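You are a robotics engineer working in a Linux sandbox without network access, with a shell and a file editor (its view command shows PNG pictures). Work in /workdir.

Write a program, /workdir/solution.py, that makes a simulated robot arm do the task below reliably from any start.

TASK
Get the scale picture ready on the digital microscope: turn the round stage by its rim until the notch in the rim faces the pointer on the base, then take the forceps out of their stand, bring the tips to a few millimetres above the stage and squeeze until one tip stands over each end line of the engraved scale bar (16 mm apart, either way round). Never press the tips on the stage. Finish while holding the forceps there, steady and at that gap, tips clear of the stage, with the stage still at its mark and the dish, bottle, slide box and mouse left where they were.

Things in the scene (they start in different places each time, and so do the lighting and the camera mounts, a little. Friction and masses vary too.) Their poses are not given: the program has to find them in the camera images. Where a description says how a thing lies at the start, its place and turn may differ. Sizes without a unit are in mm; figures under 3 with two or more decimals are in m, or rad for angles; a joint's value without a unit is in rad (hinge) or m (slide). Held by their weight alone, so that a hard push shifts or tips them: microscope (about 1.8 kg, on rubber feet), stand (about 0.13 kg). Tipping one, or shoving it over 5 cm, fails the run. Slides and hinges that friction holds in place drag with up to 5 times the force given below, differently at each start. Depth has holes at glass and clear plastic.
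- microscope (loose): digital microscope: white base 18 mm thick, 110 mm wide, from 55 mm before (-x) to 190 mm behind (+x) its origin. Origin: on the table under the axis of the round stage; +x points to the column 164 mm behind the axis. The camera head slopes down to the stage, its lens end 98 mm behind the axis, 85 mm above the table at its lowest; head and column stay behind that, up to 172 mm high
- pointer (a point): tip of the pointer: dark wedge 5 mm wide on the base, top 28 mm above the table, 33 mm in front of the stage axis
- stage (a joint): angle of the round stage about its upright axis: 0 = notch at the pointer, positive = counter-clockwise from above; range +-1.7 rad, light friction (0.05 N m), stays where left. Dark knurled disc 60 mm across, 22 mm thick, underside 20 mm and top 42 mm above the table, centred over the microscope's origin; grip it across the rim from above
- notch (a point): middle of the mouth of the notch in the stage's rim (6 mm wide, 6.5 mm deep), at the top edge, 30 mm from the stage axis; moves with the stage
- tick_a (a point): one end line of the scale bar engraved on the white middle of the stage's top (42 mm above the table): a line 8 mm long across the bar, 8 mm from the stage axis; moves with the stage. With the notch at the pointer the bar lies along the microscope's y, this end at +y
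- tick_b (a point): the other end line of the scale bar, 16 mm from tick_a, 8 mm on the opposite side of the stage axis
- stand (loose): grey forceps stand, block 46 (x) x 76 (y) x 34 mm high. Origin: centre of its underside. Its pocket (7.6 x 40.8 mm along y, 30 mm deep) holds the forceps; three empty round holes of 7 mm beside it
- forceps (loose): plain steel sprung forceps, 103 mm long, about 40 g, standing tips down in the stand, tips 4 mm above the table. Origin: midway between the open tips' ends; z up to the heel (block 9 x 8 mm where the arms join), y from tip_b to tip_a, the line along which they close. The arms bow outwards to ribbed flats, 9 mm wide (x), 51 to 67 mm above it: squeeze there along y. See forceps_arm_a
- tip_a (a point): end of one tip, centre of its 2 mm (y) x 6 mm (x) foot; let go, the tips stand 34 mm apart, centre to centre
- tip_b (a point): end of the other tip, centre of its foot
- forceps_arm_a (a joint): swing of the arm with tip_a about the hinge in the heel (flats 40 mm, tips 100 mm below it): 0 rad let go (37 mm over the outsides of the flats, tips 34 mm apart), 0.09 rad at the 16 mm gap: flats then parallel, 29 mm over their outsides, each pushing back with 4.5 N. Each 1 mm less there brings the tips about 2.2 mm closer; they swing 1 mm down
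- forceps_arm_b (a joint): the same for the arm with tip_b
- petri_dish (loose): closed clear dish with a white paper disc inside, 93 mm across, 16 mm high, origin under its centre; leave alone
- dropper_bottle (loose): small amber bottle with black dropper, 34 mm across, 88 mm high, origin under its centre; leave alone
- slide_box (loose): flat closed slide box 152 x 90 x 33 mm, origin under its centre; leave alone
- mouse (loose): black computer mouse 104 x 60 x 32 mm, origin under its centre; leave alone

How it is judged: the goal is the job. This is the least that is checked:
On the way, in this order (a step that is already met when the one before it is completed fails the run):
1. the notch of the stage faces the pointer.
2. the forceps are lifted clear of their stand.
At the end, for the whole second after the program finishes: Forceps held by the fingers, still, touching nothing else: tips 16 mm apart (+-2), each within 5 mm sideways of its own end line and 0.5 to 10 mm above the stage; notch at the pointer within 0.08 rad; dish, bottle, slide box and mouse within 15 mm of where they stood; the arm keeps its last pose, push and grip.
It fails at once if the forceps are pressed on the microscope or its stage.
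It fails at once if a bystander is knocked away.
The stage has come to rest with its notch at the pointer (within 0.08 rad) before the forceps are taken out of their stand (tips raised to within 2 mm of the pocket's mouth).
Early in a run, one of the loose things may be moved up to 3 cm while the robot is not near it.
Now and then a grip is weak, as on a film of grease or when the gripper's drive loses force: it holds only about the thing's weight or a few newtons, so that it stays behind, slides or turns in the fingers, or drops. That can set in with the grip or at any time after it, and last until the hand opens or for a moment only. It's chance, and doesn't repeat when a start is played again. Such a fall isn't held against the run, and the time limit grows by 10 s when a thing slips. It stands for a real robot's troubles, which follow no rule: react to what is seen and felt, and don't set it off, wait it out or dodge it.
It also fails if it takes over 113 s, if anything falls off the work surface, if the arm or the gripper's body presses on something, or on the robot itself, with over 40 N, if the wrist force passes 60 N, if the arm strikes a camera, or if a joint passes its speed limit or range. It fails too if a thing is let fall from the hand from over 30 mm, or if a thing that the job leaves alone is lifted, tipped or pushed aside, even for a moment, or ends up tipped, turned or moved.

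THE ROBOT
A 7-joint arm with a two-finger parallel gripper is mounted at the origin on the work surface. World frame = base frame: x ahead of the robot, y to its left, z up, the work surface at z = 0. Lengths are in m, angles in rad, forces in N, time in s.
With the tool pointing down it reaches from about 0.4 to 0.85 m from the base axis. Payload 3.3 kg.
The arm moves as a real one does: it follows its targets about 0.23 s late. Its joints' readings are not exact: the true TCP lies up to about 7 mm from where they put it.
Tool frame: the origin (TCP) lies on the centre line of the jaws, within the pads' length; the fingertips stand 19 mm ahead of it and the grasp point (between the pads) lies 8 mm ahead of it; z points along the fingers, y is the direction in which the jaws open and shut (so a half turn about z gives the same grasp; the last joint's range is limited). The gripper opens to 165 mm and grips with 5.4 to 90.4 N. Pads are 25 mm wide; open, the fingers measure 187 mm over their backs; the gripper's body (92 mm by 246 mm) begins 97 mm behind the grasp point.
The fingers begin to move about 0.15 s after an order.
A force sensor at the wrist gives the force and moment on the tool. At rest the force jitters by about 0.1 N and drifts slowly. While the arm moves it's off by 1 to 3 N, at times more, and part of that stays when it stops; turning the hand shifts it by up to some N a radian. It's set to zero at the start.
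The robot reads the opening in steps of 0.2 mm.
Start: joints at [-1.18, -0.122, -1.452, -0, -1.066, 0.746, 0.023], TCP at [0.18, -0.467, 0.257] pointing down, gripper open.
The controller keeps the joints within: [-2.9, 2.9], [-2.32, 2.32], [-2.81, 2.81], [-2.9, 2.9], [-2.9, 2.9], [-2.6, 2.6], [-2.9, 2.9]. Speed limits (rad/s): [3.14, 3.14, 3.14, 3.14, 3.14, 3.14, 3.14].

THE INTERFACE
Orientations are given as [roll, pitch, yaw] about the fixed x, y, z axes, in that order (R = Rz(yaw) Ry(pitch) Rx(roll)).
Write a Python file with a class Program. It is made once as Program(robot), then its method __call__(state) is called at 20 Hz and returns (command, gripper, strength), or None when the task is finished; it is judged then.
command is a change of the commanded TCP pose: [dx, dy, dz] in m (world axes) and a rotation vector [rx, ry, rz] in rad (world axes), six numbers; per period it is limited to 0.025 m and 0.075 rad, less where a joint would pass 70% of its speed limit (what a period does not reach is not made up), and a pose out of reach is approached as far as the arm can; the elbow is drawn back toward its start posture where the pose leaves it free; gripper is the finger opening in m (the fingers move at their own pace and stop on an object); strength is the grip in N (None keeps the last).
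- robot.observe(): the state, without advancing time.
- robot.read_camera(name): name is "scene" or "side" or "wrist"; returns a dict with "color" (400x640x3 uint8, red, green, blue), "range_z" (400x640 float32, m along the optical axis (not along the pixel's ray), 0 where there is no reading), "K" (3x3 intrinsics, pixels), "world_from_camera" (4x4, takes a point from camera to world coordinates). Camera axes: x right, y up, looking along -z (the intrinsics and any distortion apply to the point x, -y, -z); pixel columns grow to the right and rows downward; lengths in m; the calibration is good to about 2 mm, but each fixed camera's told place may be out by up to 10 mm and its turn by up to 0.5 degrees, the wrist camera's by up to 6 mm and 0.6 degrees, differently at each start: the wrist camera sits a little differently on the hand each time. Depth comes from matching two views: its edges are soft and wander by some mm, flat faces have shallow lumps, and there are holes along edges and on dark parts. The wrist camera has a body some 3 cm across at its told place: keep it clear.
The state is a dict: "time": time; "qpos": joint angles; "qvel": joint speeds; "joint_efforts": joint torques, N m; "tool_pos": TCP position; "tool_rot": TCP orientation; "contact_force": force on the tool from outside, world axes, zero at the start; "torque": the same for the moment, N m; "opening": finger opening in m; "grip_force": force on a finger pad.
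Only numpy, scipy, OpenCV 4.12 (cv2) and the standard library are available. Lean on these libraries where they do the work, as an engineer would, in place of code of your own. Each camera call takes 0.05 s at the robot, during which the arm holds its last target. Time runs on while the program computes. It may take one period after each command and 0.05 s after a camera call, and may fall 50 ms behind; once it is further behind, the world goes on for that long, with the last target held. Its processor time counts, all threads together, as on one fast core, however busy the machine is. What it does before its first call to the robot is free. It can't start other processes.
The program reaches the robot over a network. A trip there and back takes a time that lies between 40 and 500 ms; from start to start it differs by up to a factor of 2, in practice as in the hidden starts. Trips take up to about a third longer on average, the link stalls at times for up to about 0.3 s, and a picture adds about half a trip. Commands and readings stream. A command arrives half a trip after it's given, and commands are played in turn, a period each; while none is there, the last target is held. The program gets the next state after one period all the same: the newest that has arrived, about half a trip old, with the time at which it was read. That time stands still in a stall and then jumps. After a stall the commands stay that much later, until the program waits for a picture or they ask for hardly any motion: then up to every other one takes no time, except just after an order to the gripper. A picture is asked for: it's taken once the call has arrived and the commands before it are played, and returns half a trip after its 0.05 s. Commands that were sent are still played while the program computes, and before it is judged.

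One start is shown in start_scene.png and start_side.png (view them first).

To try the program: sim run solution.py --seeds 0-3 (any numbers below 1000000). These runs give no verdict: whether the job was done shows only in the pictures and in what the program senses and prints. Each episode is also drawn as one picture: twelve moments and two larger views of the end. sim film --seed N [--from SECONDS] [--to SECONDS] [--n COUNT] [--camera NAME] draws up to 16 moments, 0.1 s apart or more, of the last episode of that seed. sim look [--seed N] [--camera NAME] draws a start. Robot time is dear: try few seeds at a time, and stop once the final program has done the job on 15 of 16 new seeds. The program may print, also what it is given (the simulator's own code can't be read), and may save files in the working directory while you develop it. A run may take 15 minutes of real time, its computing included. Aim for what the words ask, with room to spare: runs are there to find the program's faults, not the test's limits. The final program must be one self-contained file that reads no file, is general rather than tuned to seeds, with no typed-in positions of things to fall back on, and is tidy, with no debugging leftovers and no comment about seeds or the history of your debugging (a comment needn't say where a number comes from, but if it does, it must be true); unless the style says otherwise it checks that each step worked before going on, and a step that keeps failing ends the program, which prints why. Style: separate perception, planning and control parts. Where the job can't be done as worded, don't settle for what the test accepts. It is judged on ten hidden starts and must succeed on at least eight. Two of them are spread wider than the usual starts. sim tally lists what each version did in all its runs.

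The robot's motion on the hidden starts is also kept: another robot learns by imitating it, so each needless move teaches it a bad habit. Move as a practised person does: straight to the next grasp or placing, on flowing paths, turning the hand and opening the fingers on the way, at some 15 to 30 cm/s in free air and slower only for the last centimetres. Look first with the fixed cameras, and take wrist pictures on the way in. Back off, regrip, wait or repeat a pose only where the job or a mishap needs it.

```bash
cd /workdir; ls -la; sim --help; which sim; python3 -c "import sys;print(sys.version)"; nproc
```

View /workdir/start_scene.png

View /workdir/start_side.png

```text
total 660
drwxr-xr-x  3 agent agent   4096 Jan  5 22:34 .
drwxr-xr-x 23 root  root    4096 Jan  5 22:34 ..
drwxr-xr-x  2 agent agent   4096 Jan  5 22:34 pics
-rw-r--r--  1 agent agent 318772 Jan  1  1970 start_scene.png
-rw-r--r--  1 agent agent 343470 Jan  1  1970 start_side.png
usage: sim [-h] {run,look,film,tally} ...

positional arguments:
  {run,look,film,tally}

options:
  -h, --help            show this help message and exit
/bin/sim
3.13.15 (main, Aug  5 2026, 12:25:43) [GCC 15.3.0]
4
```

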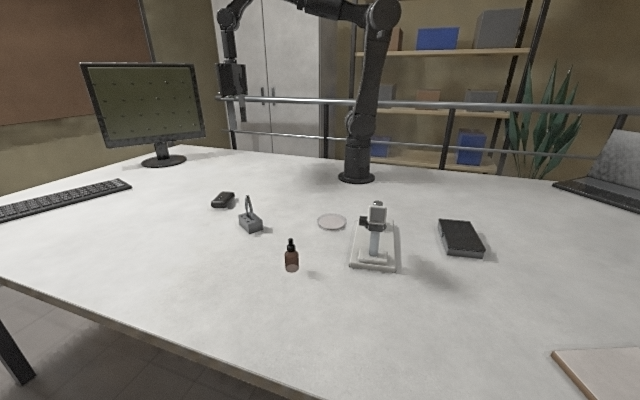

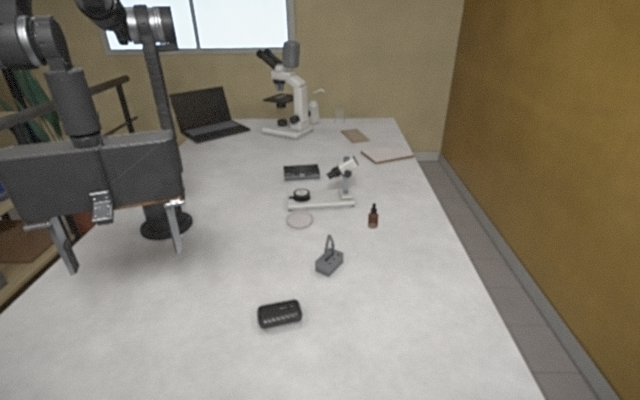

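```bash
cd /workdir; for c in run look film tally; do sim $c --help; done; ls pics; python3 -c "import matplotlib" ; python3 -c "import PIL"; python3 -c "import scipy,numpy;print(scipy.__version__,numpy.__version__)"
```

```bash
cd /workdir; mkdir -p data; cat > cap0.py <<'E'
import numpy as np, pickle, time
class Program:
    def __init__(s, robot):
        s.r=robot
    def __call__(s, st):
        d={'st':st}
        for n in ['scene','side','wrist']:
            d[n]=s.r.read_camera(n); print(n, s.r.observe()['time'])
        tag=int(abs(d['scene']['world_from_camera'][0,3])*1e7)
        pickle.dump(d,open(f'/workdir/data/s_{tag}.pkl','wb'))
        print(tag)
        return None
E
time sim run cap0.py --seeds 0-11; ls data pics
```

```text
usage: sim run [-h] [--seeds SEEDS] [--film] program

positional arguments:
  program

options:
  -h, --help     show this help message and exit
  --seeds SEEDS
  --film
usage: sim look [-h] [--seed SEED] [--camera CAMERA]

options:
  -h, --help       show this help message and exit
  --seed SEED
  --camera CAMERA
usage: sim film [-h] [--seed SEED] [--from START] [--to STOP] [--n N]
                [--camera CAMERA]

options:
  -h, --help       show this help message and exit
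  --seed SEED
  --from START
  --to STOP
  --n N
  --camera CAMERA
usage: sim tally [-h] [program]

positional arguments:
  program

options:
  -h, --help  show this help message and exit
1.16.1 2.3.5
Traceback (most recent call last):
  File "<string>", line 1, in <module>
    import matplotlib
ModuleNotFoundError: No module named 'matplotlib'
```

```text
seed 0: ran (2.67 s)
  peaks (forces smoothed over 0.04 s; joint_speed as a share of its limit): {'wrist_N': 0.03, 'joint_speed': 0.0}
  printed:
    scene 0.3083
    side 0.7417
    wrist 1.2417
    11751628
seed 1: ran (3.15 s)
  peaks (forces smoothed over 0.04 s; joint_speed as a share of its limit): {'wrist_N': 0.03, 'joint_speed': 0.0}
  printed:
    scene 0.4
    side 1.0417
    wrist 1.6583
    11796867
seed 2: ran (3.06 s)
  peaks (forces smoothed over 0.04 s; joint_speed as a share of its limit): {'wrist_N': 0.03, 'joint_speed': 0.0}
  printed:
    scene 0.4
    side 0.9833
    wrist 1.5417
    11931893
seed 3: ran (2.9 s)
  peaks (forces smoothed over 0.04 s; joint_speed as a share of its limit): {'wrist_N': 0.03, 'joint_speed': 0.0}
  printed:
    scene 0.3583
    side 0.9417
    wrist 1.4583
    11937147
seed 4: ran (3.24 s)
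  peaks (forces smoothed over 0.04 s; joint_speed as a share of its limit): {'wrist_N': 0.03, 'joint_speed': 0.0}
  printed:
    scene 0.4667
    side 1.1167
    wrist 1.7667
    11908586
seed 5: ran (3.48 s)
  peaks (forces smoothed over 0.04 s; joint_speed as a share of its limit): {'wrist_N': 0.03, 'joint_speed': 0.0}
  printed:
    scene 0.5583
    side 1.2833
    wrist 1.95
    11834032
seed 6: ran (2.73 s)
  peaks (forces smoothed over 0.04 s; joint_speed as a share of its limit): {'wrist_N': 0.03, 'joint_speed': 0.0}
  printed:
    scene 0.35
    side 0.7833
    wrist 1.3083
    11777668
seed 7: ran (3.63 s)
  peaks (forces smoothed over 0.04 s; joint_speed as a share of its limit): {'wrist_N': 0.03, 'joint_speed': 0.0}
  printed:
    scene 0.5667
    side 1.275
    wrist 2.075
    11683413
seed 8: ran (3.25 s)
  peaks (forces smoothed over 0.04 s; joint_speed as a share of its limit): {'wrist_N': 0.03, 'joint_speed': 0.0}
  printed:
    scene 0.4917
    side 1.1833
    wrist 1.7583
    12107708
seed 9: ran (3.13 s)
  peaks (forces smoothed over 0.04 s; joint_speed as a share of its limit): {'wrist_N': 0.03, 'joint_speed': 0.0}
  printed:
    scene 0.4667
    side 1.0667
    wrist 1.6333
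    11802609
seed 10: ran (3.43 s)
  peaks (forces smoothed over 0.04 s; joint_speed as a share of its limit): {'wrist_N': 0.03, 'joint_speed': 0.0}
  printed:
    scene 0.45
    side 1.2333
    wrist 1.875
    11782663
seed 11: ran (3.02 s)
  peaks (forces smoothed over 0.04 s; joint_speed as a share of its limit): {'wrist_N': 0.03, 'joint_speed': 0.0}
  printed:
    scene 0.4083
    side 0.9917
    wrist 1.5583
    11691702
12 run
data:
s_11683413.pkl
s_11691702.pkl
s_11751628.pkl
s_11777668.pkl
s_11782663.pkl
s_11796867.pkl
s_11802609.pkl
s_11834032.pkl
s_11908586.pkl
s_11931893.pkl
s_11937147.pkl
s_12107708.pkl

pics:

real	0m9.246s
user	0m0.019s
sys	0m0.000s
```

```bash
cd /workdir; i=0; for t in 11751628 11796867 11931893 11937147 11908586 11834032 11777668 11683413 12107708 11802609 11782663 11691702; do mv data/s_$t.pkl data/start$i.pkl; i=$((i+1)); done
cat > util.py <<'E'
import numpy as np, pickle, cv2
np.set_printoptions(precision=4,suppress=True,linewidth=160)
def load(p): return pickle.load(open('/workdir/data/'+p+'.pkl','rb'))
def cloud(c):
    K=np.array(c['K']);z=c['range_z'];v,u=np.mgrid[:400,:640]
    p=np.stack([(u-K[0,2])/K[0,0]*z,-(v-K[1,2])/K[1,1]*z,-z],-1)
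    T=np.array(c['world_from_camera'])
    return p@T[:3,:3].T+T[:3,3], z>0
def tile(ims,n):
    while len(ims)%n: ims.append(ims[0]*0)
    return np.vstack([np.hstack(ims[i:i+n]) for i in range(0,len(ims),n)])
E
cat > a.py <<'E'
from util import *
d=load('start0');print(d['st'])
for n in ['scene','side','wrist']: print(d[n].keys(),d[n]['K'],d[n]['world_from_camera'],sep='\n')
cv2.imwrite('pics/a.png',tile([load(f'start{i}')['scene']['color'][120:340,120:560,::-1] for i in range(12)],3))
cv2.imwrite('pics/b.png',tile([load(f'start{i}')['side']['color'][100:400,140:520,::-1] for i in range(12)],4))
ims=[]
for n in ['scene','side','wrist']:
    P,ok=cloud(d[n]); h=cv2.applyColorMap(np.clip((P[...,2]+.02)/.14*255,0,255).astype('u1'),cv2.COLORMAP_TURBO);h[~ok]=0
    ims+=[d[n]['color'][...,::-1],h]
cv2.imwrite('pics/c.png',tile(ims,2))
E
python3 a.py
```

View /workdir/pics/a.png

View /workdir/pics/b.png

View /workdir/pics/c.png

```text
{'time': 0.0, 'qpos': array([-1.1801, -0.1201, -1.452 ,  0.    , -1.0671,  0.7438,  0.0232]), 'qvel': array([-0.0027, -0.0013, -0.0018, -0.0004,  0.001 ,  0.0042,  0.0002]), 'joint_efforts': array([  1.9135, -22.6022,  30.8816,  -1.6476,   2.4821,   0.1103,   0.0268]), 'tool_pos': array([ 0.1797, -0.4668,  0.2562]), 'tool_rot': array([ 3.1416, -0.0013,  1.9382]), 'contact_force': array([0., 0., 0.]), 'torque': array([-0.0041, -0.0026, -0.0062]), 'grip_force': 0.0, 'opening': 0.16516799999999998}
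dict_keys(['color', 'range_z', 'K', 'world_from_camera'])
[[282.6667   0.     318.2746]
 [  0.     282.6667 202.7677]
 [  0.       0.       1.    ]]
[[-0.3491 -0.4434  0.8255  1.1752]
 [ 0.937  -0.1754  0.302   0.274 ]
 [ 0.0109  0.879   0.4767  0.4739]
 [ 0.      0.      0.      1.    ]]
dict_keys(['color', 'range_z', 'K', 'world_from_camera'])
[[351.9551   0.     319.6178]
 [  0.     351.9551 196.2401]
 [  0.       0.       1.    ]]
[[ 0.9995 -0.0198  0.0237  0.5394]
 [ 0.0303  0.4842 -0.8744 -0.9818]
 [ 0.0058  0.8747  0.4845  0.6389]
 [ 0.      0.      0.      1.    ]]
dict_keys(['color', 'range_z', 'K', 'world_from_camera'])
[[288.5535   0.     319.6516]
 [  0.     288.5535 199.2644]
 [  0.       0.       1.    ]]
[[-0.9329  0.3517  0.0772  0.2173]
 [-0.3601 -0.9111 -0.2008 -0.5274]
 [-0.0003 -0.2151  0.9766  0.447 ]
 [ 0.      0.      0.      1.    ]]
```

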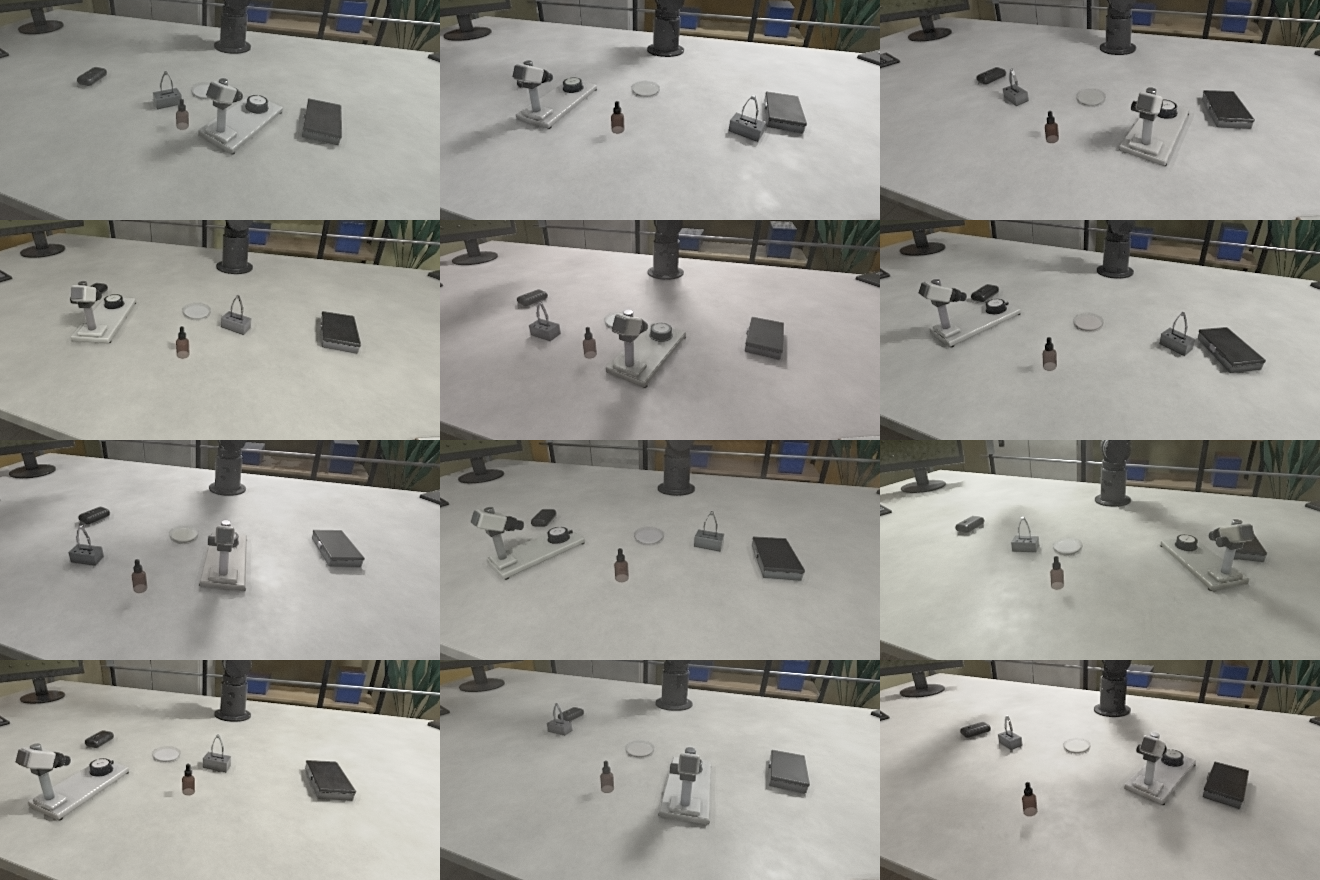

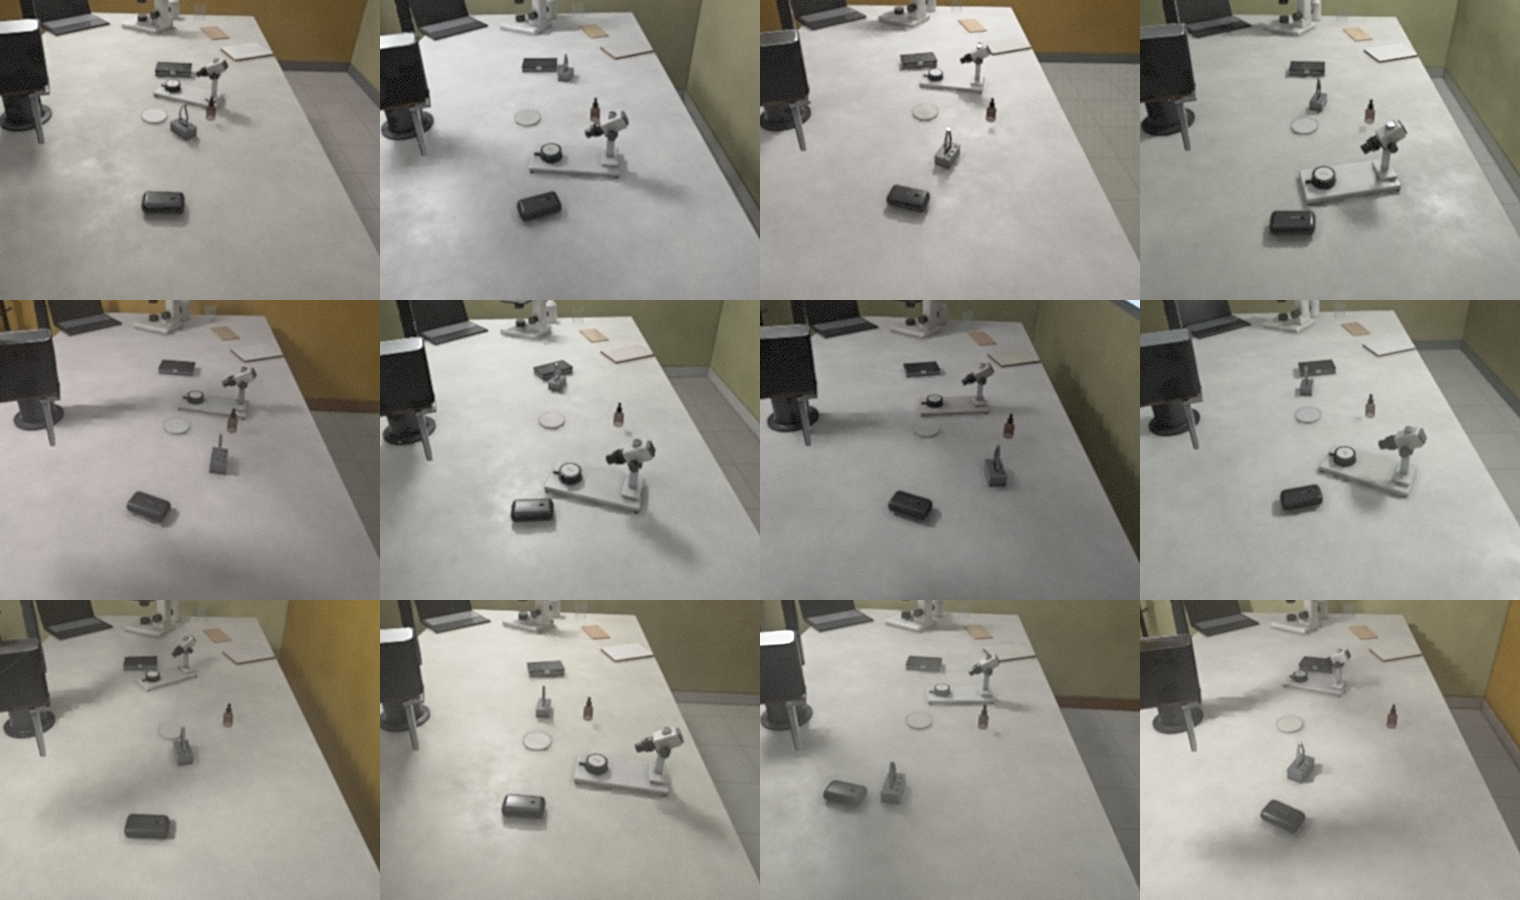

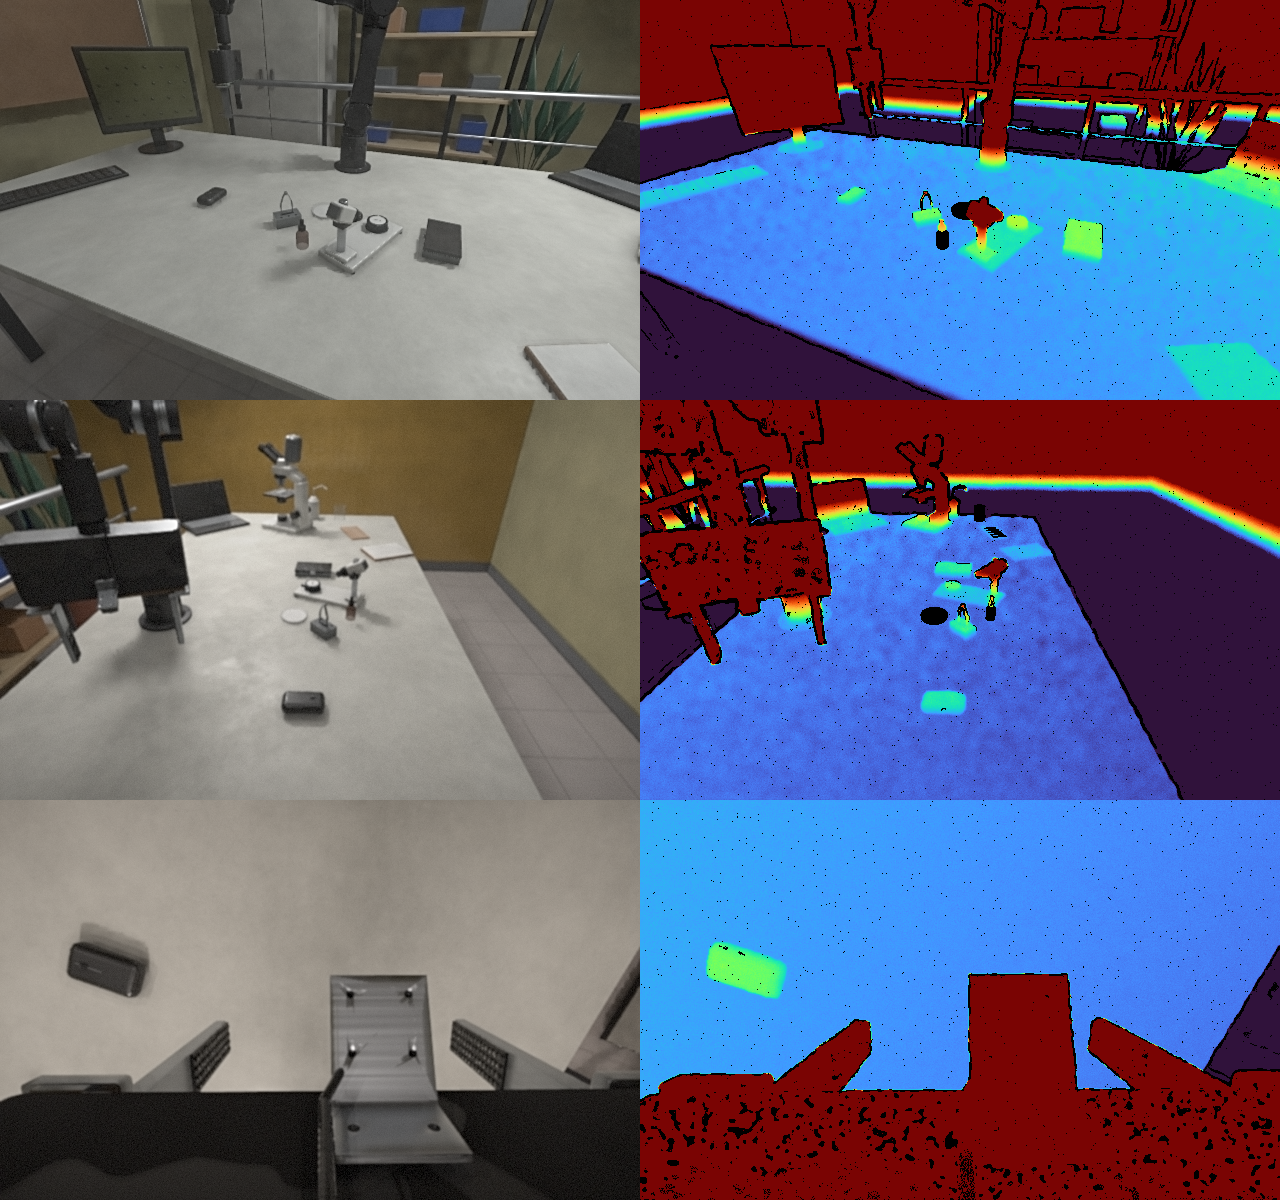

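```bash
cd /workdir; cat > a.py <<'E'
from util import *
from scipy.spatial.transform import Rotation as R
ims=[]
for i in range(12):
    d=load(f'start{i}');st=d['st'];T=np.eye(4);T[:3,:3]=R.from_euler('xyz',st['tool_rot']).as_matrix();T[:3,3]=st['tool_pos']
    X=np.linalg.inv(T)@d['wrist']['world_from_camera']
    P,ok=cloud(d['wrist']);Q=(P-T[:3,3])@T[:3,:3]
    m=ok&(Q[...,2]>-.015)&(Q[...,2]<.025)
    a=Q[m&(Q[...,1]>0)];b=Q[m&(Q[...,1]<0)]
    print(i,X[:3,3],R.from_matrix(X[:3,:3]).as_euler('xyz',degrees=True),d['wrist']['K'][[0,0,1],[0,2,2]],np.median(a,0),np.median(b,0))
    t=P[ok&(abs(P[...,2])<.02)];print('   plane',np.linalg.lstsq(np.c_[t[:,:2]-T[:2,3],t[:,0]*0+1],t[:,2],rcond=None)[0])
    ims.append(cv2.resize(d['wrist']['color'][...,::-1],None,fx=.75,fy=.75))
    if i==0:
        for uv in [(335,180),(420,180),(335,295),(430,295),(340,355),(465,355),(250,300),(250,390),(60,285)]: print(uv,Q[uv[1],uv[0]])
        q=Q[ok&(Q[...,2]<.05)]
        im=np.zeros((900,1500),'u1')
        for ax,o in [(0,300),(1,1000)]:
            u=(q[:,ax]*3500+o).astype(int);v=(q[:,2]*3500+700).astype(int);k=(u>=0)&(u<1500)&(v>=0)&(v<900);im[v[k],u[k]]=255;cv2.circle(im,(o,700),5,200)
        cv2.imwrite('pics/b.png',im)
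cv2.imwrite('pics/a.png',tile(ims,3))
E
python3 a.py
```

View /workdir/pics/a.png

View /workdir/pics/b.png

```text
0 [-0.0698  0.0133 -0.1909] [167.6539  -0.0172 -90.0532] [288.5535 319.6516 199.2644] [-0.0012  0.0811 -0.0027] [-0.0003 -0.0854 -0.0018]
   plane [ 0.013  -0.0016  0.0058]
(335, 180) [-0.0579  0.009  -0.1113]
(420, 180) [-0.0579 -0.0146 -0.1115]
(335, 295) [-0.0307  0.0094 -0.125 ]
(430, 295) [-0.0301 -0.015  -0.1239]
(340, 355) [-0.0276  0.0092 -0.1418]
(465, 355) [-0.0275 -0.0156 -0.1416]
(250, 300) [-0.0239  0.0332 -0.1163]
(250, 390) [-0.0236  0.0262 -0.146 ]
(60, 285) [-0.0201  0.1018 -0.101 ]
1 [-0.0698  0.0133 -0.1909] [167.6562  -0.0177 -90.0518] [288.5535 319.6516 199.2644] [-0.0018  0.0866 -0.0028] [-0.002  -0.0796 -0.0019]
   plane [ 0.0071 -0.0026  0.0058]
2 [-0.0698  0.0133 -0.1909] [167.6568  -0.0173 -90.0514] [288.5535 319.6516 199.2644] [-0.0005  0.0818 -0.001 ] [ 0.0007 -0.0851 -0.0013]
   plane [ 0.0019 -0.0076  0.0024]
3 [-0.0698  0.0133 -0.1909] [167.6554  -0.0173 -90.052 ] [288.5535 319.6516 199.2644] [-0.0048  0.0825 -0.003 ] [-0.004  -0.0836 -0.0026]
   plane [ 0.0093 -0.0019  0.0082]
4 [-0.0698  0.0133 -0.1909] [167.6557  -0.0169 -90.0509] [288.5535 319.6516 199.2644] [-0.0047  0.0829  0.0004] [-0.0052 -0.0845  0.0004]
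   plane [ 0.0065 -0.0016 -0.0023]
5 [-0.0698  0.0133 -0.1909] [167.6545  -0.018  -90.051 ] [288.5535 319.6516 199.2644] [-0.0091  0.0807 -0.0012] [-0.0079 -0.0848 -0.0008]
   plane [ 0.0056 -0.0057  0.0038]
6 [-0.0698  0.0133 -0.1909] [167.6565  -0.0175 -90.0524] [288.5535 319.6516 199.2644] [-0.0038  0.081  -0.0033] [-0.0031 -0.0857 -0.003 ]
   plane [ 0.0079 -0.0024  0.0085]
7 [-0.0698  0.0133 -0.1909] [167.6554  -0.0182 -90.0524] [288.5535 319.6516 199.2644] [-0.0034  0.0842 -0.0023] [-0.0036 -0.0824 -0.002 ]
   plane [ 0.0018 -0.0008  0.006 ]
8 [-0.0698  0.0133 -0.1909] [167.6567  -0.017  -90.0522] [288.5535 319.6516 199.2644] [-0.0032  0.0842 -0.002 ] [-0.0018 -0.0821 -0.0024]
   plane [ 0.0008 -0.0066  0.0065]
9 [-0.0698  0.0133 -0.1909] [167.6554  -0.0164 -90.0512] [288.5535 319.6516 199.2644] [-0.005   0.0799 -0.0025] [-0.0038 -0.0865 -0.002 ]
   plane [ 0.0066 -0.0122  0.0057]
10 [-0.0698  0.0133 -0.1909] [167.6557  -0.017  -90.0514] [288.5535 319.6516 199.2644] [-0.001   0.0867 -0.0008] [-0.001  -0.0801 -0.0001]
   plane [ 0.0105 -0.004   0.0011]
11 [-0.0698  0.0133 -0.1909] [167.6568  -0.0185 -90.0515] [288.5535 319.6516 199.2644] [ 0.0002  0.0806 -0.0001] [ 0.001  -0.0861 -0.0006]
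   plane [-0.0026 -0.0074  0.0017]
```

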